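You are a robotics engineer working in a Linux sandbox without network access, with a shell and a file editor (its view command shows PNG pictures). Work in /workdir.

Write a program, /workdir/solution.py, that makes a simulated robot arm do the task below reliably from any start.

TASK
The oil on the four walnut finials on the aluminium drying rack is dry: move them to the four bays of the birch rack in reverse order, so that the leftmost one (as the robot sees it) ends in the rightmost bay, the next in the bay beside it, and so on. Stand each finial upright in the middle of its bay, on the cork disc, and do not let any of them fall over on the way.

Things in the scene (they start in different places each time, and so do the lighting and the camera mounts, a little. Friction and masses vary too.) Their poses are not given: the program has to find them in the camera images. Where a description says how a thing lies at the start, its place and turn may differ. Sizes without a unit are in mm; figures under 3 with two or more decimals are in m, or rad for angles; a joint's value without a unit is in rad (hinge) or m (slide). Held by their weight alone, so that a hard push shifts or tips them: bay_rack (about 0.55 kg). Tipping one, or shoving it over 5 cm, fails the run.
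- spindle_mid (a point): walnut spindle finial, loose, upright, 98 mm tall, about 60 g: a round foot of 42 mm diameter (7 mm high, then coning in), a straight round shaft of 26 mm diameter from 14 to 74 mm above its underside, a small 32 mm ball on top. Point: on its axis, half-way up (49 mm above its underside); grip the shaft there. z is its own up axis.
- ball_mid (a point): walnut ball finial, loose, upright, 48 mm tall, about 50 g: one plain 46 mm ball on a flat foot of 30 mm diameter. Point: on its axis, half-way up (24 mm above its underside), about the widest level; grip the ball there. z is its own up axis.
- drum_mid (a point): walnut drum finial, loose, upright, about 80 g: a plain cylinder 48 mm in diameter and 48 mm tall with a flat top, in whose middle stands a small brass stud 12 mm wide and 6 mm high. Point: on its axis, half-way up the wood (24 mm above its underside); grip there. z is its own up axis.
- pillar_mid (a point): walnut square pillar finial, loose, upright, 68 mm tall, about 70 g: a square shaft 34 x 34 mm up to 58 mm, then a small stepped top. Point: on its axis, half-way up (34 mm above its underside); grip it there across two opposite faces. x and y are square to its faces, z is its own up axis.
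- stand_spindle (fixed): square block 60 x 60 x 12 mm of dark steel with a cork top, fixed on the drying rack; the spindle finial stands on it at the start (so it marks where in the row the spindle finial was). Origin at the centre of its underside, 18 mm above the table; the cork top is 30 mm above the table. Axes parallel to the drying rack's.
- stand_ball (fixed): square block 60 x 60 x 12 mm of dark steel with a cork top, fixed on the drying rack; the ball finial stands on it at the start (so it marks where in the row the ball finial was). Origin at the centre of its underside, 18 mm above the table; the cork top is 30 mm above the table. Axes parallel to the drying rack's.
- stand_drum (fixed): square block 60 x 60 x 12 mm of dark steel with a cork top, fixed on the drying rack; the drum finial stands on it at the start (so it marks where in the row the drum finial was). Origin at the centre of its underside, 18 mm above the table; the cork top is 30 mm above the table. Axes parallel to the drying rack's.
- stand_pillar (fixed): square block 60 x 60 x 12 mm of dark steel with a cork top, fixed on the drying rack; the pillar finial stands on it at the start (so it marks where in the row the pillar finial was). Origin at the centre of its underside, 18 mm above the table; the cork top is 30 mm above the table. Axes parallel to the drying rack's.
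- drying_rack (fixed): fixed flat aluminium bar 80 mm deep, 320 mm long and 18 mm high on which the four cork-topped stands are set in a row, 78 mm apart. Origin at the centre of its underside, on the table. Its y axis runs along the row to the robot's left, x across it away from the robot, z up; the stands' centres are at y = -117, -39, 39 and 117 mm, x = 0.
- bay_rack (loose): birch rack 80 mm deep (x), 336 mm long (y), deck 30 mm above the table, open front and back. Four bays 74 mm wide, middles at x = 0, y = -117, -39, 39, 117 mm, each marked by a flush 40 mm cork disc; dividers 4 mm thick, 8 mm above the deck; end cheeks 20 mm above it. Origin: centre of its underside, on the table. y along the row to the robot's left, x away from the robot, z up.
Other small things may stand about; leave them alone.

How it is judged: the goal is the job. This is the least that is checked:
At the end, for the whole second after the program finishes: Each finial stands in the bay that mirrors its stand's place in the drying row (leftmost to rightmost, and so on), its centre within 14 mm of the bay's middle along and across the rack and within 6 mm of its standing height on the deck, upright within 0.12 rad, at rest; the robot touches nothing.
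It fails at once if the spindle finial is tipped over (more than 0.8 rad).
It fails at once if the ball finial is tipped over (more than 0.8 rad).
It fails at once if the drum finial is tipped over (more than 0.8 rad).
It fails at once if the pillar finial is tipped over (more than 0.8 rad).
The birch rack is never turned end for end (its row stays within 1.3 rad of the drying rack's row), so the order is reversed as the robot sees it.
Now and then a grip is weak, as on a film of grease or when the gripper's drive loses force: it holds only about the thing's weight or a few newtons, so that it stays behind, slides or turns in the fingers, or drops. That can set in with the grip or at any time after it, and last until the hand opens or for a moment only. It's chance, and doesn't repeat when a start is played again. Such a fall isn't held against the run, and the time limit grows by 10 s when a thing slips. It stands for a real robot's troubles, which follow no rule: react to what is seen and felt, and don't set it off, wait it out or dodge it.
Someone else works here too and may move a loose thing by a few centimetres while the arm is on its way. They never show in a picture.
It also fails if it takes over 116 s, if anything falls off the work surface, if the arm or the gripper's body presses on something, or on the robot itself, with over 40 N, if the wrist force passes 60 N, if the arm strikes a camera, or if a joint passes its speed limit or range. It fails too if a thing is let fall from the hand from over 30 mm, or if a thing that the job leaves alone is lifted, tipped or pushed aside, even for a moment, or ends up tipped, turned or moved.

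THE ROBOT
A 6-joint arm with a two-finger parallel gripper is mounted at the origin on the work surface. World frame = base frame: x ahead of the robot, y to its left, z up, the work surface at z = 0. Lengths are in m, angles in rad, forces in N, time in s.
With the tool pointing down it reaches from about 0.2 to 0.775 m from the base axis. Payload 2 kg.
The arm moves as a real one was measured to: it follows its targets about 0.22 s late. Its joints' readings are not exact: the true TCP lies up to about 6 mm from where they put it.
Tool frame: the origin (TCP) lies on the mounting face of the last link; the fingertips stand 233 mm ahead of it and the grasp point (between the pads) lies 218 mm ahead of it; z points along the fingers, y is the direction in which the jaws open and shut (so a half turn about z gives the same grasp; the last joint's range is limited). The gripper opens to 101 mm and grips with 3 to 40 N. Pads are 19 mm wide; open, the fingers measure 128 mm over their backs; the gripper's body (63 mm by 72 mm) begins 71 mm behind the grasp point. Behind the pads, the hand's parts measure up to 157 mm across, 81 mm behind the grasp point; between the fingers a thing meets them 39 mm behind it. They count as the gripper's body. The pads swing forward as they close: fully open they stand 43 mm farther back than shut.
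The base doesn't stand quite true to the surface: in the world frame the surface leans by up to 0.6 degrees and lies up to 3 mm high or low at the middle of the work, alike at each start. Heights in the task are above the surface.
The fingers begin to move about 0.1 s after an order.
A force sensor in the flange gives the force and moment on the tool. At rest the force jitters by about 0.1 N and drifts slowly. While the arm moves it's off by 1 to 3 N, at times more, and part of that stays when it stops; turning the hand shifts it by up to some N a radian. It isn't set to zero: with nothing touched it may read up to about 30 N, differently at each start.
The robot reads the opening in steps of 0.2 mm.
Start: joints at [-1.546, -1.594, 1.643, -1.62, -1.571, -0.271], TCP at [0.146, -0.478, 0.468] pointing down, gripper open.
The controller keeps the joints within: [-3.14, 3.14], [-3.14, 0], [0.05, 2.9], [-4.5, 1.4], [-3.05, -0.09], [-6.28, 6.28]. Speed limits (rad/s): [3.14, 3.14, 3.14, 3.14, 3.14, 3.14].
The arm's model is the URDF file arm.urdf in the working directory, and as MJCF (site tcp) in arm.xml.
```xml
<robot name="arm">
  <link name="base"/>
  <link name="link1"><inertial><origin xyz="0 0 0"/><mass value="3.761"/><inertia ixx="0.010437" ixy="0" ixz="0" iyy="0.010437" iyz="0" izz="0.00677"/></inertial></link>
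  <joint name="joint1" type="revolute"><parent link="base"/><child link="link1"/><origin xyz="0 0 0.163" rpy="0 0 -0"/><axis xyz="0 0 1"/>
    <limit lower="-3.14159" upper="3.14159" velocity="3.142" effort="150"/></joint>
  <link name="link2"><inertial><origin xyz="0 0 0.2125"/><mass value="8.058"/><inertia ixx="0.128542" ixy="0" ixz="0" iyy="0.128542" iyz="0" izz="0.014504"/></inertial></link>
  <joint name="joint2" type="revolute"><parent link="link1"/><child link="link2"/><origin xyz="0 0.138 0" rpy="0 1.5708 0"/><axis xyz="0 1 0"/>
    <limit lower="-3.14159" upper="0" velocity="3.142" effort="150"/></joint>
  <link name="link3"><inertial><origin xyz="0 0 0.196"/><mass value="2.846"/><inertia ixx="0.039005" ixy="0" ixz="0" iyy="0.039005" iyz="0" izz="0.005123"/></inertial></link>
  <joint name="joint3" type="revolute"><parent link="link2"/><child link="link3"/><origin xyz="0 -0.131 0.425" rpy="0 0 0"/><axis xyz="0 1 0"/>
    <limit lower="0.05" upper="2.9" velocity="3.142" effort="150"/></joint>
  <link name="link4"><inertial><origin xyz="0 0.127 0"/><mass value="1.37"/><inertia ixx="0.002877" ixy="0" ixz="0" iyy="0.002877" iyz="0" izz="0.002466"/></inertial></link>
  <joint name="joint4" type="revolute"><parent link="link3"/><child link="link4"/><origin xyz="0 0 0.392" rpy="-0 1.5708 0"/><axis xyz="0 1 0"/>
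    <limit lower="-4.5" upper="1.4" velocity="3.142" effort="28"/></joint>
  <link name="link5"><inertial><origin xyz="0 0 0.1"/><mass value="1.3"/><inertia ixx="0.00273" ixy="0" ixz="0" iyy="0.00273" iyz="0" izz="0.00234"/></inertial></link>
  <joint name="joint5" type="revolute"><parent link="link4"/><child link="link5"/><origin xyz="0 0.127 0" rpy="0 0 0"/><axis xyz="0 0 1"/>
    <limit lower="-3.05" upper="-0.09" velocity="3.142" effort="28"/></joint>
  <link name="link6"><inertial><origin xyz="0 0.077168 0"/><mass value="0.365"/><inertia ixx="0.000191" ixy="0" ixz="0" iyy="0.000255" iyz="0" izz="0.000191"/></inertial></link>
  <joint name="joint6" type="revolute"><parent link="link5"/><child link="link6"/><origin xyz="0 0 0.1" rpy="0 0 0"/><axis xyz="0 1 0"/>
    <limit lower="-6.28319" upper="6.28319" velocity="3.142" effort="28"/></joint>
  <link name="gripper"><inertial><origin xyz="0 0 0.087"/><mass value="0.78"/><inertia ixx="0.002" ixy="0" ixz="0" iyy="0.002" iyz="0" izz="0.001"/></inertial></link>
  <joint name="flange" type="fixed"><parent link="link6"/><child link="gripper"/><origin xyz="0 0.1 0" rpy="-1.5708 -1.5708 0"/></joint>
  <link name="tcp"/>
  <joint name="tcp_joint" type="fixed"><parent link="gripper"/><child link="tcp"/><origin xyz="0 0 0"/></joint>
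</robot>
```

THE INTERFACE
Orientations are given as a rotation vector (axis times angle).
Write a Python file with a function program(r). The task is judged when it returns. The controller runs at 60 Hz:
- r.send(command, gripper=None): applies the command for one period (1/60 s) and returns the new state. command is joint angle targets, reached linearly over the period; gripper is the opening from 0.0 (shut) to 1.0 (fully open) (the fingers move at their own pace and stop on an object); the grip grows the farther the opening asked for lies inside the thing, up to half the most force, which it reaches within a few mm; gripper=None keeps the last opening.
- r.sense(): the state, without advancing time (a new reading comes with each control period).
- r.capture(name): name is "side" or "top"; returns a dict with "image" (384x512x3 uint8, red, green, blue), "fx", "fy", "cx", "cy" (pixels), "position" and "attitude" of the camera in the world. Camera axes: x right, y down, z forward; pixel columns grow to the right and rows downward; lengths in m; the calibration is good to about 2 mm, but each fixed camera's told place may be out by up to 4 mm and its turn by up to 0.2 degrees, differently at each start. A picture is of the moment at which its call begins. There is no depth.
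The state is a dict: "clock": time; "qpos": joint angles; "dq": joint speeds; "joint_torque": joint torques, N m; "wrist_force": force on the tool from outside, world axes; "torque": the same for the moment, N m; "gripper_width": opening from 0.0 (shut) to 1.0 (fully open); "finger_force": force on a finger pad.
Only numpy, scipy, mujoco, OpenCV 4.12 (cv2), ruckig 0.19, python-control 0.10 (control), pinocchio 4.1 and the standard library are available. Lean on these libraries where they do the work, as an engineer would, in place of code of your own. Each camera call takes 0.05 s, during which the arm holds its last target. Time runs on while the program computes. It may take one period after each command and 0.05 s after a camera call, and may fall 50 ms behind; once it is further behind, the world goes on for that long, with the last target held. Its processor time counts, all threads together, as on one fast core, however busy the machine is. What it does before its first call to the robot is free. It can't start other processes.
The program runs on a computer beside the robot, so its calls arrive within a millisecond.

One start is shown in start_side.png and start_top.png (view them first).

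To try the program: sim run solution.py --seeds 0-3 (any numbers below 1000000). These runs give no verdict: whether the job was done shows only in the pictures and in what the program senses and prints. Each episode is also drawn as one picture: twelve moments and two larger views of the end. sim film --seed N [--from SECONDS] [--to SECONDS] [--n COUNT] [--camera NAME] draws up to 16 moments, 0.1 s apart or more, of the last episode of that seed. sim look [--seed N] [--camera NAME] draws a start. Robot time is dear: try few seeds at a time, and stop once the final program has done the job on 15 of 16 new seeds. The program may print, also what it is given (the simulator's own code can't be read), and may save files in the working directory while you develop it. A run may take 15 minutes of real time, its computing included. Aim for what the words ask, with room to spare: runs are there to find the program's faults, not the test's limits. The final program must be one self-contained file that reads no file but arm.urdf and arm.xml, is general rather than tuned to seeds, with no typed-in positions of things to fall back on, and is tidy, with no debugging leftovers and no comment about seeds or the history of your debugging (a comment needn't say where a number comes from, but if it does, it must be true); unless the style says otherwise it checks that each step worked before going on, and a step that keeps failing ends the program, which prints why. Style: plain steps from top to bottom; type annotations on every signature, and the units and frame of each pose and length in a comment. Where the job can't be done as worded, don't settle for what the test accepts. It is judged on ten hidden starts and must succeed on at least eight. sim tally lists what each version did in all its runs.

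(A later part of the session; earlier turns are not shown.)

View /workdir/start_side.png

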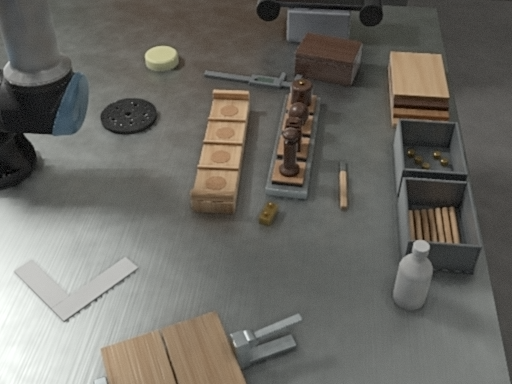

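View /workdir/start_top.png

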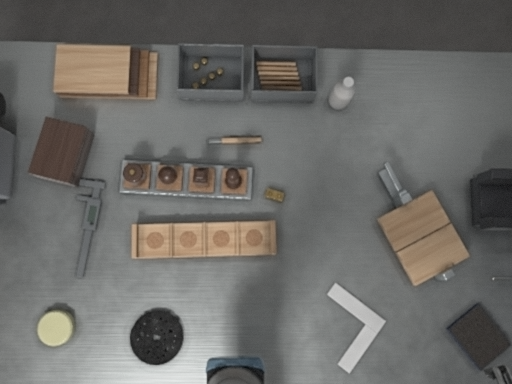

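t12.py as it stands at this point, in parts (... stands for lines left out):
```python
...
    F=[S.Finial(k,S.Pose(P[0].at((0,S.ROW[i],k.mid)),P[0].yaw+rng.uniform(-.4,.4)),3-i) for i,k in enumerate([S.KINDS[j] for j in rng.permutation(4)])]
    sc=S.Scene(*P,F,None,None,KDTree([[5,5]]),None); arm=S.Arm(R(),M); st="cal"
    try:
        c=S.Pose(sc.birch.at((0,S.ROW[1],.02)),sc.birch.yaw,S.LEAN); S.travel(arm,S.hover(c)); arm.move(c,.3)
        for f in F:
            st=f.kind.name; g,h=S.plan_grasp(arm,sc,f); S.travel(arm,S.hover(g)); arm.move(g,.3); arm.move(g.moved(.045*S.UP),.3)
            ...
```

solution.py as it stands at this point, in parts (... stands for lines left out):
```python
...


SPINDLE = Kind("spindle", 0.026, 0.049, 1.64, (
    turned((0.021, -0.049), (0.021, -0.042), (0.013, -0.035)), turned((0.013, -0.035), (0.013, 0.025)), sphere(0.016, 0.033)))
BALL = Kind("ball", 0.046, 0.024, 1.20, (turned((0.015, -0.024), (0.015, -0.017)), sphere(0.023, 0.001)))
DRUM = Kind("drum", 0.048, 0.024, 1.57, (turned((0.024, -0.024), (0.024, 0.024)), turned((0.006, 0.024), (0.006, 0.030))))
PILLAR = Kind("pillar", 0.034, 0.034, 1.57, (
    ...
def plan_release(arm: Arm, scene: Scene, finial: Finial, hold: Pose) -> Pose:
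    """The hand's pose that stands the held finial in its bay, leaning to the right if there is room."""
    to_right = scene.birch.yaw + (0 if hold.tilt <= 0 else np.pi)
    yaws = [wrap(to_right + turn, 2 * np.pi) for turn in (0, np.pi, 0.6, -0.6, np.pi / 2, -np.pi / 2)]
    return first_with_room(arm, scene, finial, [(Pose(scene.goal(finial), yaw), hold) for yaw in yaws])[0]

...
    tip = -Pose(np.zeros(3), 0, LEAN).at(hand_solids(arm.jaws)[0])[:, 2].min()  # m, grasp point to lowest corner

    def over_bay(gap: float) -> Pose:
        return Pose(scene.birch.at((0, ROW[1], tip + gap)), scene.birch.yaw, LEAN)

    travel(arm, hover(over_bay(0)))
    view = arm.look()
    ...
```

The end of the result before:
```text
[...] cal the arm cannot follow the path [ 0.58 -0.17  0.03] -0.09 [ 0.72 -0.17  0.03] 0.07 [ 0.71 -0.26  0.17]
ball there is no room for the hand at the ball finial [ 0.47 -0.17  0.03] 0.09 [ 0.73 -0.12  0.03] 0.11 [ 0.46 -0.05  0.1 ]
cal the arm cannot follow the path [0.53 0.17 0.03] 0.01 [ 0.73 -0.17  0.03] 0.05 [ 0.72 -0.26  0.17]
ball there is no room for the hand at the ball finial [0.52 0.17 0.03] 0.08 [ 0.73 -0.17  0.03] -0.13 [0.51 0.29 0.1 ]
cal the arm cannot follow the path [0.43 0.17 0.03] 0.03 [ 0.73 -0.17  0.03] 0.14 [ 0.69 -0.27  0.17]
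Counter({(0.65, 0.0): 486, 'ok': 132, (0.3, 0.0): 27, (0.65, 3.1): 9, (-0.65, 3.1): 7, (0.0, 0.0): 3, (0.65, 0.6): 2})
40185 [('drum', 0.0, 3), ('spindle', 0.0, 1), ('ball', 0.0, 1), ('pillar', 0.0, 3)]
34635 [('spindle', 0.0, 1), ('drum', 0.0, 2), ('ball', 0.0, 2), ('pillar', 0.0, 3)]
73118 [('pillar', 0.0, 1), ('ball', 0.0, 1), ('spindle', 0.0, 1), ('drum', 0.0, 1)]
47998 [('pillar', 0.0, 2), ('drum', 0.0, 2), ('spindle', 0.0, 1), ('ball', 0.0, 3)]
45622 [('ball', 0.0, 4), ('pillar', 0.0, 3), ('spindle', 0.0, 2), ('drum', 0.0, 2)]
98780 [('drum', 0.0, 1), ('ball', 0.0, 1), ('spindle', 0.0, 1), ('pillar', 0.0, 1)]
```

```bash
cd /workdir; python3 - <<'E'
exec(open("ed.py").read())
rep("for turn in (0, np.pi, 0.6, -0.6, np.pi / 2, -np.pi / 2)]","for turn in (0, -0.3, 0.3, -0.6, np.pi, np.pi / 2, -np.pi / 2)]")
rep('''        return Pose(scene.birch.at((0, ROW[1], tip + gap)), scene.birch.yaw, LEAN)
''','''        """Hand pose with the fingertips `gap` (m) over one of the two middle bays."""
        right, left = (Pose(scene.birch.at((0, y, tip + gap)), scene.birch.yaw, LEAN) for y in ROW[1:3])
        return right if arm.reaches(hover(right)) else left
''')
rep('''    turned((0.021, -0.049), (0.021, -0.042), (0.013, -0.035)), turned((0.013, -0.035), (0.013, 0.025)), sphere(0.016, 0.033)))''','''    turned((0.021, -0.049), (0.021, -0.042), (0.013, -0.035)), turned((0.013, -0.035), (0.013, 0.025)),
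    sphere(0.016, 0.033)))''')
save()
E
sed -i 's/c=S.Pose(sc.birch.at((0,S.ROW\[1\],.02)),sc.birch.yaw,S.LEAN);/c=S.Pose(sc.birch.at((0,S.ROW[1],.02)),sc.birch.yaw,S.LEAN); c=c if arm.reaches(S.hover(c)) else S.Pose(sc.birch.at((0,S.ROW[2],.02)),sc.birch.yaw,S.LEAN);/' t12.py; python3 t12.py; sed -n 1,480p solution.py
```

```bash
cd /workdir; sed -n '481,$p' solution.py
```

```text
ball there is no room for the hand at the ball finial [0.43 0.17 0.03] 0.03 [ 0.73 -0.17  0.03] 0.14 [0.43 0.29 0.1 ]
Counter({(0.65, 0.0): 494, 'ok': 137, (0.3, 0.0): 27, (0.65, 0.3): 19, (-0.65, 3.1): 7, (0.0, 0.0): 3, (0.65, 3.1): 1})
"""Move four walnut finials from the drying rack to the birch rack, in reverse order.

The hand leans to the robot's right. That keeps the spindle's head clear of the palm and lets
the top camera see the fingers and the finial between them. The row is worked from right to
left, so the side the hand leans over is always empty, on both racks.

Lengths are in m, angles in rad, forces in N, times in s. Poses are in the bench frame unless a
comment says otherwise: the world frame as the top camera gives it, with z = 0 on the work
surface. Arm.offset takes the arm's own readings into that frame.
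"""

from __future__ import annotations

import copy
import itertools
from collections import deque
from dataclasses import dataclass
from typing import Any, Callable, Sequence, TypeVar

import cv2
import mujoco
import numpy as np
import ruckig
from scipy.spatial import KDTree
from scipy.spatial.transform import Rotation

cv2.setNumThreads(1)

Array = np.ndarray  # a solid is the convex hull of an (n, 3) array of points
Cue = tuple[str, float, Sequence[Array]]  # edge map, weight (< 0: lower inside), solids
Result = TypeVar("Result")

TICK = 1 / 60  # s, control period
UP = np.array([0.0, 0.0, 1.0])
DECK = 0.030  # m above the surface: the birch deck and the stands' cork tops
ROW = (-0.117, -0.039, 0.039, 0.117)  # m along a rack's y: stands and bays, right to left
CLUTTER_TOP = 0.012  # m, height assumed for small things lying on the bench

STROKE = 0.101  # m, full opening of the jaws
GRASP_AHEAD = 0.218  # m from the TCP to the grasp point, jaws shut
FINGER_LINK = 0.055  # m, radius on which the pads swing
SQUEEZE = 0.006  # m by which the opening asked for lies inside a finial
FIRM = 15.0  # N on a pad; a sound grip gives more
LEAN = 0.65  # rad from the vertical, the hand's usual lean
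TRAVEL_Z = 0.165  # m, height of the grasp point at which the empty hand clears every finial
LIFT = 0.045  # m above DECK at which a finial is carried; one that stays behind is then out of the jaws
HIGH_LIFT = 0.120  # m above DECK at which a carried finial clears the others

FAST, CARRY, CLOSE_IN, LOWER, CREEP = 0.45, 0.20, 0.15, 0.03, 0.006  # m/s
SEEN = 0.36  # least outline score that counts as seeing a thing
CLEARLY = 0.12  # lead in outline score that shows a thing has moved
CENTRED = 0.008  # m, farthest a finial may be left from the middle of its bay
TRIES = 4


class StepFailed(Exception):
    """A step did not work; looking again and repeating it may."""


# ------------------------------------------------------------------------------- geometry


@dataclass(frozen=True)
class Pose:
    """A frame tilted about its own x axis and then turned about the vertical."""

    p: Array  # m, origin in the bench frame
    yaw: float = 0.0  # rad about the bench's z
    tilt: float = 0.0  # rad; positive leans the frame's z towards its -y

    @property
    def rotation(self) -> Array:
        return Rotation.from_euler("ZX", [self.yaw, self.tilt]).as_matrix()

    def at(self, local: Array | Sequence[float]) -> Array:
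        """Points of this frame (m) in the bench frame."""
        return np.asarray(local) @ self.rotation.T + self.p

    def local(self, points: Array) -> Array:
        """Points of the bench frame (m) in this frame."""
        return (points - self.p) @ self.rotation

    def moved(self, by: Array | float = 0.0, yaw: float = 0.0, tilt: float = 0.0) -> Pose:
        return Pose(self.p + by, self.yaw + yaw, self.tilt + tilt)

    def towards(self, goal: Pose, share: float) -> Pose:
        return self.moved(share * (goal.p - self.p), share * (goal.yaw - self.yaw), share * (goal.tilt - self.tilt))


def apart(a: Array, b: Array) -> float:
    """Horizontal distance (m) between two points."""
    return float(np.linalg.norm((a - b)[:2]))


def wrap(angle: float, period: float) -> float:
    return (angle + period / 2) % period - period / 2


def block(low: Sequence[float], high: Sequence[float]) -> Array:
    return np.array(list(itertools.product(*zip(low, high))))


def over(points: Array, box: Array) -> Array:
    """Whether points lie within a block's outline in x and y (same frame)."""
    return ((points[..., :2] > box.min(0)[:2]) & (points[..., :2] < box.max(0)[:2])).all(-1)


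def turned(*profile: tuple[float, float]) -> Array:
    """Solid of revolution about z through the given (radius, z) pairs."""
    angles = np.linspace(0, 2 * np.pi, 24, endpoint=False)
    return np.array([(r * np.cos(a), r * np.sin(a), z) for r, z in profile for a in angles])


def sphere(radius: float, z: float) -> Array:
    return turned(*[(radius * np.cos(a), z + radius * np.sin(a)) for a in np.linspace(-np.pi / 2, np.pi / 2, 11)])


@dataclass(frozen=True, eq=False)
class Kind:
    name: str
    width: float  # m across the place where it is gripped
    mid: float  # m from its underside up to its grip point
    fallen: float  # rad, its tilt when it lies on its side
    solids: tuple[Array, ...]  # m, own frame: origin at the grip point, z up its axis

    @property
    def opening(self) -> float:
        """Opening of the jaws (m) that passes it with room on both sides."""
        return max(self.width, 0.036) + 0.024

    @property
    def cues(self) -> list[Cue]:
        """Walnut is darker and redder than what lies around it; brass is yellower."""
        if self is DRUM:
            return [("light", -0.2, self.solids), ("hue", 0.2, self.solids), ("line", 0.3, self.solids),
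                    ("hue", -0.3, self.solids[1:])]
        return [("light", -0.3, self.solids), ("hue", 0.3, self.solids), ("line", 0.4, self.solids)]


SPINDLE = Kind("spindle", 0.026, 0.049, 1.64, (
    turned((0.021, -0.049), (0.021, -0.042), (0.013, -0.035)), turned((0.013, -0.035), (0.013, 0.025)),
    sphere(0.016, 0.033)))
BALL = Kind("ball", 0.046, 0.024, 1.20, (turned((0.015, -0.024), (0.015, -0.017)), sphere(0.023, 0.001)))
DRUM = Kind("drum", 0.048, 0.024, 1.57, (turned((0.024, -0.024), (0.024, 0.024)), turned((0.006, 0.024), (0.006, 0.030))))
PILLAR = Kind("pillar", 0.034, 0.034, 1.57, (
    block((-0.017, -0.017, -0.034), (0.017, 0.017, 0.024)), block((-0.011, -0.011, 0.024), (0.011, 0.011, 0.034))))
KINDS = (SPINDLE, BALL, DRUM, PILLAR)

# The racks, in m, each in its own frame with the origin raised to DECK.
BAR = block((-0.040, -0.160, -0.030), (0.040, 0.160, -0.012))
STANDS = [block((-0.030, y - 0.030, -0.012), (0.030, y + 0.030, 0)) for y in ROW]
CORKS = [block((-0.030, y - 0.030, -0.002), (0.030, y + 0.030, 0)) for y in ROW]
BIRCH = [block((-0.040, -0.168, -0.030), (0.040, 0.168, 0)),
         *[block((-0.040, y - 0.007, 0), (0.040, y + 0.007, 0.020)) for y in (-0.161, 0.161)],
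         *[block((-0.040, y - 0.002, 0), (0.040, y + 0.002, 0.008)) for y in (-0.078, 0, 0.078)]]
DISCS = [turned((0.020, 0)) + (0, y, 0) for y in ROW]
DRYING_CUES: list[Cue] = [("red", 1.0, CORKS)]
BIRCH_CUES: list[Cue] = [("red", 0.4, BIRCH), ("line", 0.2, BIRCH[1:]), ("red", 0.2, DISCS), ("light", -0.2, DISCS)]

# The hand's frame has its origin at the grasp point, x across the jaws and z towards the wrist.
TOOL_IN_HAND = np.array([[0.0, -1.0, 0.0], [-1.0, 0.0, 0.0], [0.0, 0.0, -1.0]])


def setback(opening: float) -> float:
    """How far (m) the pads stand behind the grasp point at this opening (m)."""
    return FINGER_LINK - float(np.sqrt(FINGER_LINK**2 - (opening / 2 + 0.0032) ** 2))


def hand_solids(opening: float) -> list[Array]:
    """Two pads, two fingers, two links and the body, in m in the hand's frame."""
    x, z = opening / 2, setback(opening)
    pad = block((x, -0.0095, z - 0.015), (x + 0.013, 0.0095, z + 0.015))
    knuckle = block((x + 0.007, -0.013, z + 0.033), (x + 0.028, 0.013, z + 0.045))
    root = block((0, -0.013, 0.075), (0.026, 0.013, 0.085))
    side = [pad, np.vstack([pad[1::2], knuckle]), np.vstack([knuckle, root])]
    body = [block((-0.036, -0.020, 0.071), (0.036, 0.020, 0.150)), block((-0.040, -0.040, 0.150), (0.040, 0.040, 0.218))]
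    return [solid * (sign, 1, 1) for solid in side for sign in (1, -1)] + body


def carried(hand: Pose, hold: Pose) -> Pose:
    """Bench pose of a finial that has the pose `hold` in the hand's frame."""
    return Pose(hand.at(hold.p), hand.yaw, hand.tilt + hold.tilt)


def carrying(finial: Pose, hold: Pose) -> Pose:
    """Bench pose of the hand that brings a finial, held as `hold`, to the pose `finial`."""
    hand = finial.moved(tilt=-hold.tilt)
    return Pose(hand.at(-hold.p), hand.yaw, hand.tilt)


@dataclass(eq=False)
class Finial:
    kind: Kind
    pose: Pose  # of its grip point, as last seen; tilt 0 when it stands
    bay: int  # index in ROW of the bay it belongs in

    @property
    def solids(self) -> list[Array]:  # m, bench frame
        return [self.pose.at(solid) for solid in self.kind.solids]


@dataclass
class Scene:
    drying: Pose  # of the middle of the drying rack, at the height of the cork tops
    birch: Pose  # of the middle of the birch rack's deck
    finials: list[Finial]  # in their order on the drying rack, right to left
    walnut: Array  # light, red and hue of a finial in the top camera
    decoys: Array  # per pixel of the top camera: walnut-coloured things that are no finials
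    clutter: KDTree  # m, bench x and y of the other wooden or brass things on the bench
    side_shift: Array  # m, from where the top camera sees a thing to where the side camera does

    def goal(self, finial: Finial) -> Array:
        """Where the finial's grip point belongs (m)."""
        return self.birch.at((0, ROW[finial.bay], finial.kind.mid))

    def is_done(self, finial: Finial) -> bool:
        return finial.pose.tilt == 0 and apart(finial.pose.p, self.goal(finial)) < CENTRED

    def floor(self, point: Array) -> float:
        """Height (m) of what a thing at this point rests on: a stand, the bar, the deck or the bench."""
        parts = [(self.drying, solid) for solid in (BAR, *STANDS)] + [(self.birch, BIRCH[0])]
        return max((DECK + solid[:, 2].max() for rack, solid in parts if over(rack.local(point), solid)), default=0.0)

    def finial_solids(self, but: Finial | None = None) -> list[Array]:
        return [solid for f in self.finials if f is not but for solid in f.solids]


# ------------------------------------------------------------------------------- vision


def gradient(image: Array) -> Array:
    return np.dstack([cv2.Sobel(image, cv2.CV_32F, dx, 1 - dx, scale=1 / 8) for dx in (1, 0)])


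def directions(image: Array, faint: float) -> Array:
    """Gradient scaled to nearly unit length wherever it is well above `faint`."""
    g = gradient(image)
    return g / np.sqrt(g[..., :1] ** 2 + g[..., 1:] ** 2 + faint**2)


def unsigned(g: Array) -> Array:
    """Directions with their angle doubled, so that an edge matches whichever side is brighter."""
    return np.dstack([g[..., 0] ** 2 - g[..., 1] ** 2, 2 * g[..., 0] * g[..., 1]])


def peak(three: Array) -> float:
    """Offset from the middle sample of the top of the parabola through three samples."""
    bend = three[0] - 2 * three[1] + three[2]
    return float(np.clip((three[0] - three[2]) / (2 * bend), -1, 1)) if bend < 0 else 0.0


class View:
    """One picture, in which the outlines of known solids can be fitted to the edges."""

    def __init__(self, shot: dict[str, Any]) -> None:
        self.eye = np.asarray(shot["position"])  # m, bench frame
        self.axes = Rotation.from_rotvec(shot["attitude"]).as_matrix()
        self.focal = np.array([shot["fx"], shot["fy"]])  # pixels
        self.centre = np.array([shot["cx"], shot["cy"]])  # pixels
        rgb = shot["image"].astype(np.float32) + 3
        self.light = np.log(rgb.mean(2))
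        log = np.log(cv2.GaussianBlur(rgb, (0, 0), 0.8))
        red, yellow = log[..., 0] - log[..., 1], log[..., 1] - log[..., 2]
        self.red = red - np.median(red[::4, ::4])  # the bench is grey
        self.hue = cv2.GaussianBlur(self.red - yellow + np.median(yellow[::4, ::4]), (0, 0), 0.7)
        self.visible = np.ones_like(self.light)
        self.edges = {"light": directions(self.light, 0.08), "line": unsigned(directions(self.light, 0.05)),
                      "red": directions(self.red, 0.02), "hue": directions(self.hue, 0.015)}

    def without(self, solids: Sequence[Array]) -> View:
        """The same picture with whatever these solids (m, bench frame) hide left out."""
        view = copy.copy(self)
        hidden = self.cover(solids, np.zeros(2), np.array(self.light.shape[::-1]), fine=1)
        view.visible = self.visible * (1 - cv2.dilate(hidden, None))
        return view

    def shows(self, points: Array) -> float:
        """The share of these points (m, bench frame) that is not hidden."""
        col, row = self.pixel(points).round().astype(int).T
        return float(self.visible[row.clip(0, self.visible.shape[0] - 1), col.clip(0, self.visible.shape[1] - 1)].mean())

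    def colours(self) -> Array:
        return np.dstack([cv2.GaussianBlur(self.light, (0, 0), 1), self.red, self.hue])

    def likeness(self, colour: Array) -> Array:
        """Per pixel, from 0 to 1, how like this light, red and hue it is."""
        return np.exp(-0.5 * (((self.colours() - colour) / (0.35, 0.09, 0.06)) ** 2).sum(2))

    def pixel(self, points: Array) -> Array:
        local = (points - self.eye) @ self.axes
        return local[..., :2] / local[..., 2:] * self.focal + self.centre

    def point(self, pixel: Array, z: float) -> Array:
        """The point at height z (m) that is seen at a pixel."""
        ray = np.insert((pixel - self.centre) / self.focal, 2, 1.0, axis=-1) @ self.axes.T
        return self.eye + ray * (z - self.eye[2]) / ray[..., 2:]

    def cover(self, solids: Sequence[Array], corner: Array, size: Array, fine: int = 4) -> Array:
        """The share of each pixel of a window that the solids cover."""
        canvas = np.zeros((size[1] * fine, size[0] * fine), np.uint8)
        for solid in solids:
            points = (self.pixel(solid) - corner + 0.5) * fine - 0.5
            cv2.fillConvexPoly(canvas, cv2.convexHull((points * 16).astype(np.int32)), 255, cv2.LINE_8, 4)
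        return cv2.resize(canvas, tuple(size), interpolation=cv2.INTER_AREA).astype(np.float32) / 255

    def outline(self, name: str, solids: Sequence[Array], corner: Array, size: Array) -> Array:
        """The edges that the solids should leave in a window of the edge map `name`."""
        if name != "line":
            return gradient(self.cover(solids, corner, size))
        lines = np.zeros((size[1], size[0], 2), np.float32)
        for solid in sorted(solids, key=lambda s: -np.linalg.norm(s.mean(0) - self.eye)):
            mask = self.cover([solid], corner, size)
            lines = lines * (1 - cv2.dilate(mask, None))[..., None] + unsigned(gradient(mask))
        return lines

    def slide(self, cues: Sequence[Cue], pose: Pose, reach: float) -> tuple[float, Pose]:
        """Best score (up to 1) and pose found by shifting a thing by up to `reach` (m)."""
        rotation = pose.rotation
        placed = [[solid @ rotation.T + pose.p for solid in solids] for _, _, solids in cues]
        pixels = self.pixel(np.vstack(list(itertools.chain(*placed))))
        corner = np.floor(pixels.min(0)).astype(int) - 3
        size = np.ceil(pixels.max(0)).astype(int) + 4 - corner
        n = int(np.ceil(reach * self.focal[0] / np.linalg.norm(self.eye - pose.p)))
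        window = np.ix_(*[np.arange(corner[i] - n, corner[i] + size[i] + n).clip(0, self.light.shape[1 - i] - 1)
                          for i in (1, 0)])
        visible = self.visible[window]
        scores, in_sight = np.zeros((2 * n + 1, 2 * n + 1)), 0.0
        for (name, weight, _), solids in zip(cues, placed):
            expected = self.outline(name, solids, corner, size)
            length = np.linalg.norm(expected, axis=2)
            in_sight += abs(weight) * (length * visible[n:-n, n:-n]).sum() / length.sum()
            found = self.edges[name][window] * visible[..., None]
            scores += weight * cv2.matchTemplate(found, expected, cv2.TM_CCORR) / length.sum()
        scores /= max(in_sight, 0.25)
        row, col = np.clip(np.unravel_index(np.argmax(scores), scores.shape), 1, 2 * n - 1)
        shift = np.array([col - n + peak(scores[row, col - 1:col + 2]), row - n + peak(scores[row - 1:row + 2, col])])
        return float(scores.max()), Pose(self.point(self.pixel(pose.p) + shift, pose.p[2]), pose.yaw, pose.tilt)

    def best(self, cues: Sequence[Cue], poses: Sequence[Pose], reach: float) -> tuple[float, Pose]:
        return max((self.slide(cues, pose, reach) for pose in poses), key=lambda found: found[0])

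    def fit(self, cues: Sequence[Cue], pose: Pose, reach: float, step: float = 0.0, steps: int = 0) -> tuple[float, Pose]:
        """Like slide, but finer, and also turning the thing by up to `steps` times `step` (rad)."""
        pose = self.best(cues, [pose.moved(yaw=i * step) for i in range(-steps, steps + 1)], reach)[1]
        for turn in (step / 2, step / 4, step / 8) if steps else ():
            pose = self.best(cues, [pose.moved(yaw=i * turn) for i in (-1, 0, 1)], 0.004)[1]
        return self.slide(cues, pose, 0.002)

    def has_moved(self, cues: Sequence[Cue], pose: Pose, reach: float) -> bool:
        """Whether a thing fits clearly better somewhere within `reach` (m) than where it was."""
        return self.slide(cues, pose, reach)[0] > max(self.slide(cues, pose, 0.002)[0] + CLEARLY, 0.8 * SEEN)


def find_rack(view: View, wood: Sequence[Array], cues: Sequence[Cue], name: str) -> Pose:
    """Search the arm's reach for a rack by the pattern of its wood or cork on the grey bench."""
    cell = 0.005  # m, grid of the plan view
    xs, ys = np.arange(0.15, 0.88, cell), np.arange(-0.55, 0.55, cell)  # m, bench frame
    pixels = view.pixel(np.dstack([*np.meshgrid(xs, ys, indexing="ij"), np.full((len(xs), len(ys)), DECK)]))
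    plan = cv2.remap(view.red, pixels.astype(np.float32), None, cv2.INTER_LINEAR).clip(0, 0.15)
    grid = np.dstack(np.meshgrid(np.arange(-30, 31), np.arange(-40, 41), [0], indexing="ij")) * cell
    yaws = np.arange(-0.6, 0.61, 0.06)
    contrast = np.zeros((len(yaws), *plan.shape))
    for k, yaw in enumerate(yaws):
        local = Pose(np.zeros(3), yaw).local(grid)
        inside = np.any([over(local, solid) for solid in wood], axis=0)
        around = over(local, block((-0.055, -0.185), (0.055, 0.185))) & ~inside
        contrast[k] = cv2.filter2D(plan, -1, (inside / inside.sum() - around / around.sum()).astype(np.float32))
    candidates = []
    for _ in range(4):
        k, i, j = np.unravel_index(np.argmax(contrast), contrast.shape)
        candidates.append(Pose(np.array([xs[i], ys[j], DECK]), yaws[k]))
        contrast[:, max(i - 10, 0):i + 11, max(j - 30, 0):j + 31] = 0
    score, pose = view.fit(cues, view.best(cues, candidates, 0.015)[1], 0.015, 0.03, 2)
    if score < SEEN:
        raise StepFailed(f"the {name} is not to be seen")
    return pose


def fit_upright(view: View, kind: Kind, guess: Pose, reach: float) -> tuple[float, Pose]:
    return view.fit(kind.cues, guess, reach, 0.16, 5 if kind is PILLAR else 0)


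def fit_side(side: View, solids: Sequence[Array], reach: float) -> tuple[float, Array]:
    """Score of finials (m, bench frame) in the side camera, and the shift (m, up to `reach`) that gives it."""
    middle = np.vstack(solids).mean(0)
    solids = [solid - middle for solid in solids]
    score, pose = side.slide([("line", 0.6, solids), ("light", -0.2, solids), ("hue", 0.2, solids)], Pose(middle), reach)
    return score, pose.p - middle


def survey(top: View, side: View) -> Scene:
    """Find both racks and the finials; the two cameras together tell which finial is which."""
    drying = find_rack(top, CORKS, DRYING_CUES, "drying rack")
    birch = find_rack(top, BIRCH, BIRCH_CUES, "birch rack")
    fits = [{kind: fit_upright(top, kind, Pose(drying.at((0, y, kind.mid)), drying.yaw), 0.012) for kind in KINDS}
            for y in ROW]

    def from_top(order: Sequence[Kind]) -> float:
        return sum(stand[kind][0] for stand, kind in zip(fits, order))

    def from_side(order: Sequence[Kind]) -> tuple[float, Array]:
        return fit_side(side, [stand[kind][1].at(s) for stand, kind in zip(fits, order) for s in kind.solids], 0.014)

    likely = sorted(itertools.permutations(KINDS), key=from_top)[-8:]
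    order = max(likely, key=lambda kinds: from_top(kinds) + 3 * from_side(kinds)[0])
    for stand, kind in zip(fits, order):
        if stand[kind][0] < 0.8 * SEEN:
            raise StepFailed(f"the {kind.name} finial is not to be seen on its stand")
    finials = [Finial(kind, fits[i][kind][1], len(ROW) - 1 - i) for i, kind in enumerate(order)]
    on_finials = top.without([f.pose.at(0.7 * solid) for f in finials for solid in f.kind.solids]).visible == 0
    walnut = np.median(top.colours()[on_finials], axis=0)
    envelope = block((-0.05, -0.178, -DECK), (0.05, 0.178, 0.02))  # m, rack frame
    bench = top.without([drying.at(envelope), birch.at(envelope), *(solid for f in finials for solid in f.solids)])
    clutter = KDTree(top.point(np.argwhere(bench.visible * top.red > 0.07)[:, ::-1], CLUTTER_TOP / 2)[:, :2])
    return Scene(drying, birch, finials, walnut, top.likeness(walnut) * bench.visible, clutter, from_side(order)[1])


def search(top: View, side: View, scene: Scene, finial: Finial) -> Pose:
    """Find a finial wherever it has come to rest, standing or lying."""
    kind, others = finial.kind, scene.finial_solids(but=finial)
    top = top.without(others)
    blobs = cv2.GaussianBlur((top.likeness(scene.walnut) - scene.decoys).clip(0) * top.visible, (0, 0), 5)
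    least, found = 0.6 * blobs.max(), []
    for _ in range(3):
        _, strength, _, pixel = cv2.minMaxLoc(blobs)
        if strength < least:
            break
        cv2.circle(blobs, pixel, 16, 0, -1)
        floor = scene.floor(top.point(np.array(pixel), DECK + 0.02))
        score, pose = fit_upright(top, kind, Pose(top.point(np.array(pixel), floor + kind.mid)), 0.02)
        stayed = finial.pose.tilt == 0 and apart(pose.p, finial.pose.p) < 0.012  # toppling would take it farther
        found.append((score + (0.2 if stayed else 0.0), pose))
        height = -Pose(np.zeros(3), 0, kind.fallen).at(np.vstack(kind.solids))[:, 2].min()
        lying = [Pose(top.point(np.array(pixel), floor + height), yaw, kind.fallen) for yaw in np.arange(20) * np.pi / 10]
        rough = sorted((top.slide(kind.cues, pose, 0.02) for pose in lying), key=lambda fit: -fit[0])[:4]
        found += [top.fit(kind.cues, pose, 0.004, 0.16, 1) for _, pose in rough]

    def from_both(fit: tuple[float, Pose]) -> float:
        nearer = [solid + scene.side_shift for solid in others if solid[:, 1].mean() < fit[1].p[1]]
        return fit[0] + fit_side(side.without(nearer), [fit[1].at(s) + scene.side_shift for s in kind.solids], 0.003)[0]

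    score, pose = max(found, key=from_both)
    if score < SEEN:
        raise StepFailed(f"the {kind.name} finial is nowhere to be seen")
    return pose


# ------------------------------------------------------------------------------- the arm


class Arm:
    """Straight moves of the hand, the gripper, touch and the top camera."""

    def __init__(self, robot: Any, model: mujoco.MjModel) -> None:
        self.robot, self.model, self.data = robot, model, mujoco.MjData(model)
        self.state: dict[str, Any] = robot.sense()
        self.q = np.array(self.state["qpos"])  # rad, joint targets
        self.jaws = STROKE  # m, opening asked for
        self.offset = np.zeros(3)  # m, bench frame minus the arm's own readings
        self.forces: deque[Array] = deque([self.state["wrist_force"]], maxlen=24)
        self.target = self.pose()

    def kinematics(self, q: Array) -> tuple[Array, Array]:
        """The hand's origin (m, bench frame) and rotation matrix at these joint angles."""
        self.data.qpos[:] = q
        mujoco.mj_kinematics(self.model, self.data)
        rotation = self.data.site("tcp").xmat.reshape(3, 3) @ TOOL_IN_HAND
        return self.data.site("tcp").xpos - GRASP_AHEAD * rotation[:, 2] + self.offset, rotation

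    def pose(self) -> Pose:
        """The hand's pose by the joints' readings."""
        p, rotation = self.kinematics(self.state["qpos"])
        yaw, _, tilt = Rotation.from_matrix(rotation).as_euler("ZYX")
        return Pose(p, yaw, tilt)

    def solve(self, pose: Pose, q: Array) -> Array | None:
        """Joint angles near q that put the hand at `pose`, or None if it is out of reach."""
        jacobian, wanted = np.zeros((6, 6)), pose.rotation
        low, high = self.model.jnt_range.T + [[0.1], [-0.1]]
        for _ in range(25):
```

```text
            p, rotation = self.kinematics(q)
            error = np.concatenate([pose.p - p, cv2.Rodrigues(wanted @ rotation.T)[0].ravel()])
            if np.abs(error).max() < 2e-5:
                return q if ((q > low) & (q < high)).all() else None
            mujoco.mj_comPos(self.model, self.data)
            mujoco.mj_jac(self.model, self.data, jacobian[:3], jacobian[3:], p - self.offset, self.model.body("gripper").id)
            step = np.linalg.lstsq(jacobian, error, rcond=1e-4)[0]
            q = q + step / max(1.0, np.abs(step).max() / 0.3)
        return None

    def reaches(self, pose: Pose) -> bool:
        """Whether the arm can take this hand pose, elbow up and neither folded nor stretched out."""
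        base = np.arctan2(pose.p[1], pose.p[0]) - 0.25
        q = self.solve(pose, np.array([base, -1.2, 1.6, -1.97, -1.57, base + np.pi / 2 - pose.yaw]))
        return q is not None and 0.2 < q[2] < 2.6

    def recalibrate(self, by: Array) -> None:
        """Add to the offset (m); the arm stays where it is."""
        self.offset = self.offset + by
        self.target = self.target.moved(by)

    @property
    def opening(self) -> float:
        """Opening of the jaws as read (m)."""
        return float(np.clip(self.state["gripper_width"], 0, 1)) * STROKE

    def tick(self, pose: Pose | None = None) -> None:
        """Go on to a new pose of the hand, if given: one control period, more if a joint needs it."""
        q = self.q if pose is None else self.solve(pose, self.q)
        if q is None or np.abs(q - self.q).max() > 0.3:
            raise StepFailed("the arm cannot follow the path")
        periods = 1 + int(np.abs(q - self.q).max() / (2.2 * TICK))
        for command in np.linspace(self.q, q, periods + 1)[1:]:
            self.state = self.robot.send(command, self.jaws / STROKE)
            self.forces.append(self.state["wrist_force"])
        self.q, self.target = q, pose or self.target

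    def wait(self, seconds: float) -> None:
        for _ in range(round(seconds / TICK)):
            self.tick()

    def settle(self) -> None:
        """Wait until the arm has caught up with its target."""
        for _ in range(60):
            if np.linalg.norm(self.pose().p - self.target.p) < 0.0006:
                return
            self.tick()

    def move(self, goal: Pose, speed: float, stop: Callable[[], bool] | None = None) -> bool:
        """Move straight to `goal` at up to `speed` (m/s); False if `stop` cut the move short."""
        start = self.target
        turn = np.hypot(goal.yaw - start.yaw, goal.tilt - start.tilt)
        length = max(float(np.linalg.norm(goal.p - start.p)), 0.25 * turn, 1e-4)  # m; a turn counts at the wrist
        plan, profile = ruckig.InputParameter(1), ruckig.Trajectory(1)
        plan.target_position, plan.max_velocity = [length], [speed]
        plan.max_acceleration, plan.max_jerk = [max(3 * speed, 0.1)], [20 * speed + 1]
        ruckig.Ruckig(1).calculate(plan, profile)
        for t in np.arange(TICK, profile.duration + TICK, TICK):
            self.tick(start.towards(goal, profile.at_time(min(t, profile.duration))[0][0] / length))
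            if stop is not None and stop():
                return False
        return True

    def push(self) -> Array:
        """Force on the hand (N, world axes) that is new within the last few tenths of a second."""
        return self.forces[-1] - np.median(self.forces, axis=0)

    def bumped(self) -> bool:
        return bool(np.linalg.norm(self.push()) > 8)

    def halt(self, speed: float) -> None:
        """Stop a descent at `speed` (m/s) where the hand is now."""
        here = Pose(self.pose().p, self.target.yaw, self.target.tilt)
        for _ in range(4):  # the arm lags: a brief pull back stops it sooner than holding still
            self.tick(here.moved(speed * 0.3 * UP))
        self.tick(here)

    def lower(self, z: float, speed: float, stop: Callable[[], bool] = lambda: False) -> bool:
        """Go down to height z (m), unless contact or `stop` ends the descent first (then True)."""

        def ended() -> bool:
            return bool(self.push()[2] > (2.5 if speed <= CREEP else 4.0)) or stop()

        self.move(self.target.moved(min(z - self.target.p[2], 0) * UP), speed, ended)
        for _ in range(14):
            if ended():
                self.halt(speed)
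                return True
            self.tick()
        return False

    def set_jaws(self, opening: float, speed: float = 0.05) -> None:
        """Bring the jaws gently (m/s) to an opening (m) and wait for them to stop."""
        for self.jaws in np.linspace(self.opening, opening, 2 + int(abs(opening - self.opening) / speed / TICK)):
            self.tick()
        self.wait(0.3)

    def holds(self, kind: Kind) -> bool:
        return self.opening > kind.width - SQUEEZE + 0.0015

    def grips_firmly(self) -> bool:
        return bool(self.state["finger_force"] > FIRM)

    def solids(self) -> list[Array]:
        """The hand and the arm's links as they stand now (m, bench frame)."""
        hand = self.pose()
        joints = [self.data.body(name).xpos for name in ("link2", "link3", "link4", "link5", "link6", "gripper")]
        joints.insert(1, joints[1] + 0.131 * self.data.body("link2").xmat[1::3])
        ball = sphere(0.065, 0)
        links = [np.vstack([a + ball, b + ball]) for a, b in zip(joints, joints[1:])]
        return links + [hand.at(solid) for solid in hand_solids(self.opening)]

    def look(self) -> View:
        """A picture from the top camera, without the parts that the arm hides."""
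        self.settle()
        return View(self.robot.capture("top")).without(self.solids())


# ------------------------------------------------------------------------------- planning


def skin(solids: Sequence[Array]) -> Array:
    """Points on and in the solids (m, same frame): corners, and steps along the lines between them."""
    clouds = []
    for solid in solids:
        corners = solid if len(solid) <= 16 else solid[::3]
        a, b = np.triu_indices(len(corners))
        clouds += [corners[a] + share * (corners[b] - corners[a]) for share in (0, 0.25, 0.5, 0.75)]
    points = np.vstack(clouds)
    order = np.argsort(-np.linalg.norm(points - points.mean(0), axis=1))
    return points[order[np.unique(np.round(points[order] / 0.010), axis=0, return_index=True)[1]]]


def clearance(points: Array, scene: Scene, but: Finial) -> float:
    """Least distance (m) from the points to the bench, its clutter, the racks and the other finials."""
    things = [(scene.drying, [BAR, *STANDS]), (scene.birch, BIRCH)]
    things += [(f.pose, f.kind.solids) for f in scene.finials if f is not but]
    low = points[points[:, 2] < DECK]
    to_clutter = np.hypot(scene.clutter.query(low[:, :2])[0], (low[:, 2] - CLUTTER_TOP).clip(0))
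    least = float(to_clutter.min(initial=points[:, 2].min()))
    points = points[points[:, 2] < TRAVEL_Z]
    for pose, solids in things:
        local = pose.local(points)
        for solid in solids:
            outside = np.maximum(np.maximum(solid.min(0) - local, local - solid.max(0)), 0)
            least = min(least, float(np.sqrt(np.einsum("ij,ij->i", outside, outside).min(initial=1.0))))
    return least


def hover(hand: Pose) -> Pose:
    """The pose at travel height from which the hand comes in to `hand`, clear of the camera's view."""
    back = Pose(hand.p, hand.yaw).at((0, -0.075 * np.sin(hand.tilt), TRAVEL_Z - hand.p[2]))
    return Pose(back, hand.yaw, hand.tilt)


def has_room(arm: Arm, scene: Scene, finial: Finial, hand: Pose, open_hand: Array, shut_hand: Array) -> bool:
    """Whether the arm reaches a hand pose, and the hand (points in its own frame) can come in and close."""
    way_in = [hand.towards(hover(hand), share).at(open_hand) for share in (0, 0.2, 0.4, 0.7)]
    return (arm.reaches(hand) and arm.reaches(hover(hand))
            and clearance(np.vstack([*way_in, hand.at(shut_hand)]), scene, finial) > 0.004)


def first_with_room(arm: Arm, scene: Scene, finial: Finial, options: Sequence[tuple[Pose, Pose]]) -> tuple[Pose, Pose]:
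    """The hand pose and hold of the first workable option (finial's bench pose, its pose in the hand)."""
    clouds = [skin(hand_solids(opening)[:-1]) for opening in (finial.kind.opening, finial.kind.width)]
    for pose, hold in options:
        if has_room(arm, scene, finial, carrying(pose, hold), *clouds):
            return carrying(pose, hold), hold
    raise StepFailed(f"there is no room for the hand at the {finial.kind.name} finial")


def plan_grasp(arm: Arm, scene: Scene, finial: Finial) -> tuple[Pose, Pose]:
    """The hand's pose for gripping a finial, and the finial's pose in the hand's frame."""
    kind, pose = finial.kind, finial.pose
    between_pads = (setback(kind.width) - 0.002) * UP  # m, hand frame
    if pose.tilt != 0:  # from its head end, a little above its axis so that the pads clear the floor
        yaw = wrap(pose.yaw, np.pi)
        pose = Pose(pose.p, yaw, pose.tilt * np.sign(np.cos(yaw - pose.yaw)))
        above = max(scene.floor(pose.p) + 0.023 - pose.p[2], 0.0) * UP
        slants = np.sign(pose.tilt) * np.array([0.8, 0.65, 0.95, 1.1])
        holds = [Pose(between_pads - Pose(np.zeros(3), yaw, pose.tilt - s).local(above), 0, s) for s in slants]
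        return first_with_room(arm, scene, finial, [(pose, hold) for hold in holds])
    if kind is PILLAR:
        square = scene.drying.yaw + wrap(pose.yaw - scene.drying.yaw, np.pi / 2)
        yaws = square + np.array([0, np.pi / 2, -np.pi / 2])
    else:
        yaws = scene.drying.yaw + np.array([0, 0.4, -0.4, 0.8, -0.8, 1.2, -1.2, 1.57, -1.57])
    leans = (LEAN, -LEAN) if kind is SPINDLE else (LEAN, 0.3, 0.0, -LEAN)
    options = [(Pose(pose.p, yaw), Pose(between_pads, 0, -lean)) for yaw in yaws for lean in leans]
    return first_with_room(arm, scene, finial, options)


def plan_release(arm: Arm, scene: Scene, finial: Finial, hold: Pose) -> Pose:
    """The hand's pose that stands the held finial in its bay, leaning to the right if there is room."""
    to_right = scene.birch.yaw + (0 if hold.tilt <= 0 else np.pi)
    yaws = [wrap(to_right + turn, 2 * np.pi) for turn in (0, -0.3, 0.3, -0.6, np.pi, np.pi / 2, -np.pi / 2)]
    return first_with_room(arm, scene, finial, [(Pose(scene.goal(finial), yaw), hold) for yaw in yaws])[0]


def plan_carry(scene: Scene, finial: Finial, hold: Pose, start: Pose, goal: Pose) -> list[Pose]:
    """Hand poses along the lowest clear way from `start` to LIFT above `goal`."""
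    points = np.vstack([skin(hand_solids(finial.kind.width)[:-1]), hold.at(skin(finial.kind.solids))])
    across = scene.birch.rotation[:, 0]
    gap = across * (across @ (goal.p - start.p))  # m, the part of the way that crosses the rows
    for height in (LIFT, 0.075, HIGH_LIFT):  # m of the finial's underside above DECK
        first, last = (pose.moved((goal.p[2] + height - pose.p[2]) * UP) for pose in (start, goal))
        if first.p[2] < start.p[2] - 0.01:
            continue
        routes = [[first, last]]
        for share in (0.4, 0.7, 1.0):
            routes += [[first, first.moved(share * gap), last], [first, last.moved(-share * gap), last]]
        for route in routes:
            way = [a.towards(b, share) for a, b in zip(route, route[1:])
                   for share in np.linspace(0, 1, 2 + int(apart(a.p, b.p) / 0.02))]
            if clearance(np.vstack([pose.at(points) for pose in way]), scene, finial) > 0.012:
                return route + [goal.moved(LIFT * UP)]
    raise StepFailed(f"there is no clear way to carry the {finial.kind.name} finial")


# ------------------------------------------------------------------------------- steps

STAND_BACK = Pose(np.array([0.32, -0.38, 0.21]), 0.0, 0.3)  # hand pose that leaves both cameras a clear view


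def retry(step: Callable[[], Result], recover: Callable[[], None]) -> Result:
    """Run a step until it works, recovering after each failure; the last failure is passed on."""
    for _ in range(TRIES - 1):
        try:
            return step()
        except StepFailed as failure:
            print(f"{failure}; trying again")
            recover()
    return step()


def travel(arm: Arm, goal: Pose) -> None:
    """Take the empty hand to `goal`, above everything."""
    if arm.target.p[2] < TRAVEL_Z - 0.01:
        arm.move(hover(arm.target), CLOSE_IN)
    arm.move(goal, FAST)


def birch_has_moved(view: View, scene: Scene) -> bool:
    return view.without(scene.finial_solids()).has_moved(BIRCH_CUES, scene.birch, 0.06)


def locate_birch(view: View, scene: Scene) -> None:
    """Measure the birch rack's pose anew; the finials that stand in it go along."""
    score, pose = view.without(scene.finial_solids()).fit(BIRCH_CUES, scene.birch, 0.06, 0.06, 5)
    if score < SEEN:
        raise StepFailed("the birch rack is not where it was")
    for finial in filter(scene.is_done, scene.finials):
        finial.pose = Pose(pose.at(scene.birch.local(finial.pose.p)), finial.pose.yaw + pose.yaw - scene.birch.yaw)
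    scene.birch = pose


def can_see(view: View, finial: Finial) -> bool:
    return view.shows(np.vstack(finial.solids)) > 0.6


def finial_has_moved(view: View, scene: Scene, finial: Finial) -> bool:
    others_out = view.without(scene.finial_solids(but=finial))
    return can_see(view, finial) and others_out.has_moved(finial.kind.cues, finial.pose, 0.04)


def locate_finial(view: View, scene: Scene, finial: Finial, reach: float) -> bool:
    """Measure a finial's pose anew within `reach` (m) of the last one; False if it is not there."""
    view = view.without(scene.finial_solids(but=finial))
    if finial.pose.tilt == 0:
        score, pose = fit_upright(view, finial.kind, finial.pose, reach)
    else:
        score, pose = view.fit(finial.kind.cues, finial.pose, reach, 0.1, 2)
    if score >= SEEN:
        finial.pose = pose
    return score >= SEEN


def finger_error(arm: Arm, reach: float) -> Array | None:
    """How far (m, up to `reach`) the camera sees the pads from where the arm has them, if it sees them."""
    arm.settle()
    view, hand, solids = View(arm.robot.capture("top")), arm.pose(), hand_solids(arm.opening)
    cues = [("light", -1.0, solids[:2])]
    seen = view.fit(cues, hand, reach)[1]
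    score, seen = view.without([seen.at(solid) for solid in solids[2:]]).fit(cues, seen, 0.002)
    return seen.p - hand.p if score > 0.42 else None


def calibrate(arm: Arm, scene: Scene) -> None:
    """Measure Arm.offset over an empty bay: z by touching the deck, x and y by the camera."""
    arm.jaws = 0.030
    tip = -Pose(np.zeros(3), 0, LEAN).at(hand_solids(arm.jaws)[0])[:, 2].min()  # m, grasp point to lowest corner

    def over_bay(gap: float) -> Pose:
        """Hand pose with the fingertips `gap` (m) over one of the two middle bays."""
        right, left = (Pose(scene.birch.at((0, y, tip + gap)), scene.birch.yaw, LEAN) for y in ROW[1:3])
        return right if arm.reaches(hover(right)) else left

    travel(arm, hover(over_bay(0)))
    view = arm.look()
    if birch_has_moved(view, scene):
        print("the birch rack has been moved")
        locate_birch(view, scene)
    arm.move(over_bay(0.030), CLOSE_IN)
    if birch_has_moved(arm.look(), scene):
        raise StepFailed("the birch rack has been moved")
    arm.move(over_bay(0.013), CLOSE_IN / 2)
    arm.settle()
    if not arm.lower(over_bay(-0.013).p[2], CREEP):
        raise StepFailed("the fingertips did not find the deck")
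    arm.recalibrate((DECK + tip - arm.target.p[2]) * UP)
    arm.move(over_bay(0.025), CLOSE_IN)
    error = finger_error(arm, 0.018)
    if error is None:
        raise StepFailed("the fingers are not to be seen")
    arm.recalibrate(error)


def pick(arm: Arm, scene: Scene, finial: Finial) -> Pose:
    """Grip a finial; returns its pose in the hand's frame."""
    kind = finial.kind
    arm.jaws = kind.opening
    travel(arm, hover(plan_grasp(arm, scene, finial)[0]))
    view = arm.look()
    for other in scene.finials:
        if other is not finial and finial_has_moved(view, scene, other):
            locate_finial(view, scene, other, 0.04)
    if can_see(view, finial) and not locate_finial(view, scene, finial, 0.04):
        raise StepFailed(f"the {kind.name} finial is not where it was")

    grasp, hold = plan_grasp(arm, scene, finial)
    error = finger_error(arm, 0.007)  # what is left of the arm's error at this spot
    if error is not None:
        grasp = grasp.moved(-error)
    arm.move(hover(grasp), CLOSE_IN)
    if not arm.move(grasp, CLOSE_IN, arm.bumped):
        arm.halt(LOWER)
        raise StepFailed(f"the hand met something on its way to the {kind.name} finial")
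    if finial_has_moved(arm.look(), scene, finial):
        raise StepFailed(f"the {kind.name} finial has been moved")

    for _ in range(TRIES):
        arm.set_jaws(kind.width - SQUEEZE)
        if abs(arm.opening - kind.width) > 0.003:
            raise StepFailed(f"the jaws closed to {arm.opening * 1000:.0f} mm on the {kind.name} finial")
        if arm.grips_firmly():
            return hold
        print(f"the grip on the {kind.name} finial is weak; gripping again")
        arm.set_jaws(kind.opening)
    raise StepFailed(f"the grip on the {kind.name} finial stays weak")


def lift(arm: Arm, finial: Finial) -> None:
    """Raise the gripped finial straight up, and put it back if the grip gives way."""
    kind, grasp = finial.kind, arm.target
    if not arm.move(grasp.moved(LIFT * UP), CARRY, lambda: not arm.holds(kind)):
        raise StepFailed(f"the {kind.name} finial stayed behind")
    arm.wait(0.2)
    if not arm.grips_firmly():
        set_down(arm, kind, grasp.p[2])
        raise StepFailed(f"the grip on the {kind.name} finial gave way")


def carry(arm: Arm, scene: Scene, finial: Finial, hold: Pose) -> Pose:
    """Bring the held finial upright over its bay; returns the hand's pose for setting it down."""

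    def follow(route: Sequence[Pose]) -> None:
        for pose in route:
            if not arm.move(pose, CARRY, lambda: not arm.holds(finial.kind)):
                raise StepFailed(f"the {finial.kind.name} finial slipped out of the jaws")
        finial.pose = Pose(carried(arm.target, hold).p, arm.target.yaw)

    for _ in range(TRIES):
        goal = plan_release(arm, scene, finial, hold)
        high = arm.target.moved((goal.p[2] + HIGH_LIFT - arm.target.p[2]) * UP)
        if finial.pose.tilt != 0 or abs(goal.yaw - high.yaw) > 2:  # turn up high, with the hand hanging straight
            follow([high, Pose(high.p, high.yaw), Pose(high.p, goal.yaw), Pose(high.p, goal.yaw, goal.tilt)])
        follow(plan_carry(scene, finial, hold, arm.target, goal))
        if not birch_has_moved(arm.look(), scene):
            return goal
        print("the birch rack has been moved")
        high = goal.moved(HIGH_LIFT * UP)
        follow([high, Pose(scene.birch.at((0, ROW[0] - 0.08, high.p[2] - DECK)), goal.yaw, goal.tilt)])
        locate_birch(arm.look(), scene)
    raise StepFailed("the birch rack keeps moving")


def set_down(arm: Arm, kind: Kind, z: float) -> None:
    """Lower a held finial until it is felt to stand, with the hand near height z (m), and let it go.

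    It touches down early if it has slid in the jaws, and unfelt if the grip is weak.
    """

    def dropped() -> bool:
        return not arm.holds(kind)

    while not dropped():
        if arm.lower(z + 0.005, LOWER, dropped):  # feel again slowly, to be sure
            arm.move(arm.target.moved(0.002 * UP), LOWER)
            arm.wait(0.4)
        if arm.lower(max(arm.target.p[2] - 0.009, z - 0.004), CREEP, dropped) or arm.target.p[2] < z - 0.0035:
            break
    slipped = dropped()
    arm.wait(0.1)
    arm.set_jaws(kind.opening)
    if slipped:
        raise StepFailed(f"the {kind.name} finial slipped out of the jaws")


def transfer(arm: Arm, scene: Scene, finial: Finial) -> None:
    """Stand one finial in the middle of its bay and see that it stays there."""
    if scene.is_done(finial):
        return
    hold = pick(arm, scene, finial)
    lift(arm, finial)
    goal = carry(arm, scene, finial, hold)
    set_down(arm, finial.kind, goal.p[2])
    finial.pose = Pose(scene.goal(finial), goal.yaw)
    arm.move(hover(arm.target), CLOSE_IN)
    view = arm.look()
    if can_see(view, finial) and not (locate_finial(view, scene, finial, 0.02) and scene.is_done(finial)):
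        raise StepFailed(f"the {finial.kind.name} finial is not seen in the middle of its bay")


def stand_back(arm: Arm, scene: Scene) -> View:
    """Take the hand out of the way and look at the birch rack again."""
    travel(arm, STAND_BACK)
    view = arm.look()
    if birch_has_moved(view, scene):
        locate_birch(view, scene)
    return view


def find_again(arm: Arm, scene: Scene, finial: Finial, view: View) -> None:
    finial.pose = search(view, View(arm.robot.capture("side")), scene, finial)
    how = "standing" if finial.pose.tilt == 0 else "lying"
    print(f"the {finial.kind.name} finial is {how} at x = {finial.pose.p[0]:.3f} m, y = {finial.pose.p[1]:.3f} m")


def start_over(arm: Arm, scene: Scene, finial: Finial) -> None:
    """After a failed transfer: free the hand without dropping anything, and find the finial."""
    kind = finial.kind
    if arm.jaws < kind.width and arm.holds(kind):
        arm.settle()
        arm.lower(scene.floor(arm.target.p) + kind.mid - setback(kind.width), LOWER / 2, lambda: not arm.holds(kind))
    arm.set_jaws(kind.opening)
    find_again(arm, scene, finial, stand_back(arm, scene))


def program(r: Any) -> None:
    arm = Arm(r, mujoco.MjModel.from_xml_path("arm.xml"))
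    try:
        scene = retry(lambda: survey(View(r.capture("top")), View(r.capture("side"))), lambda: arm.wait(0.2))
        print("right to left on the drying rack:", ", ".join(finial.kind.name for finial in scene.finials))
        retry(lambda: calibrate(arm, scene), lambda: stand_back(arm, scene))
        for _ in range(TRIES):
            for finial in scene.finials:
                retry(lambda: transfer(arm, scene, finial), lambda: start_over(arm, scene, finial))
            view = stand_back(arm, scene)
            for finial in scene.finials:
                if not locate_finial(view, scene, finial, 0.02):
                    find_again(arm, scene, finial, view)
            if all(map(scene.is_done, scene.finials)):
                errors = (f"{f.kind.name} {1000 * apart(f.pose.p, scene.goal(f)):.1f} mm" for f in scene.finials)
                print("done; off the middle of the bay:", ", ".join(errors))
                return
        raise StepFailed("the finials do not stay in their bays")
    except StepFailed as failure:
        print("gave up:", failure)
```

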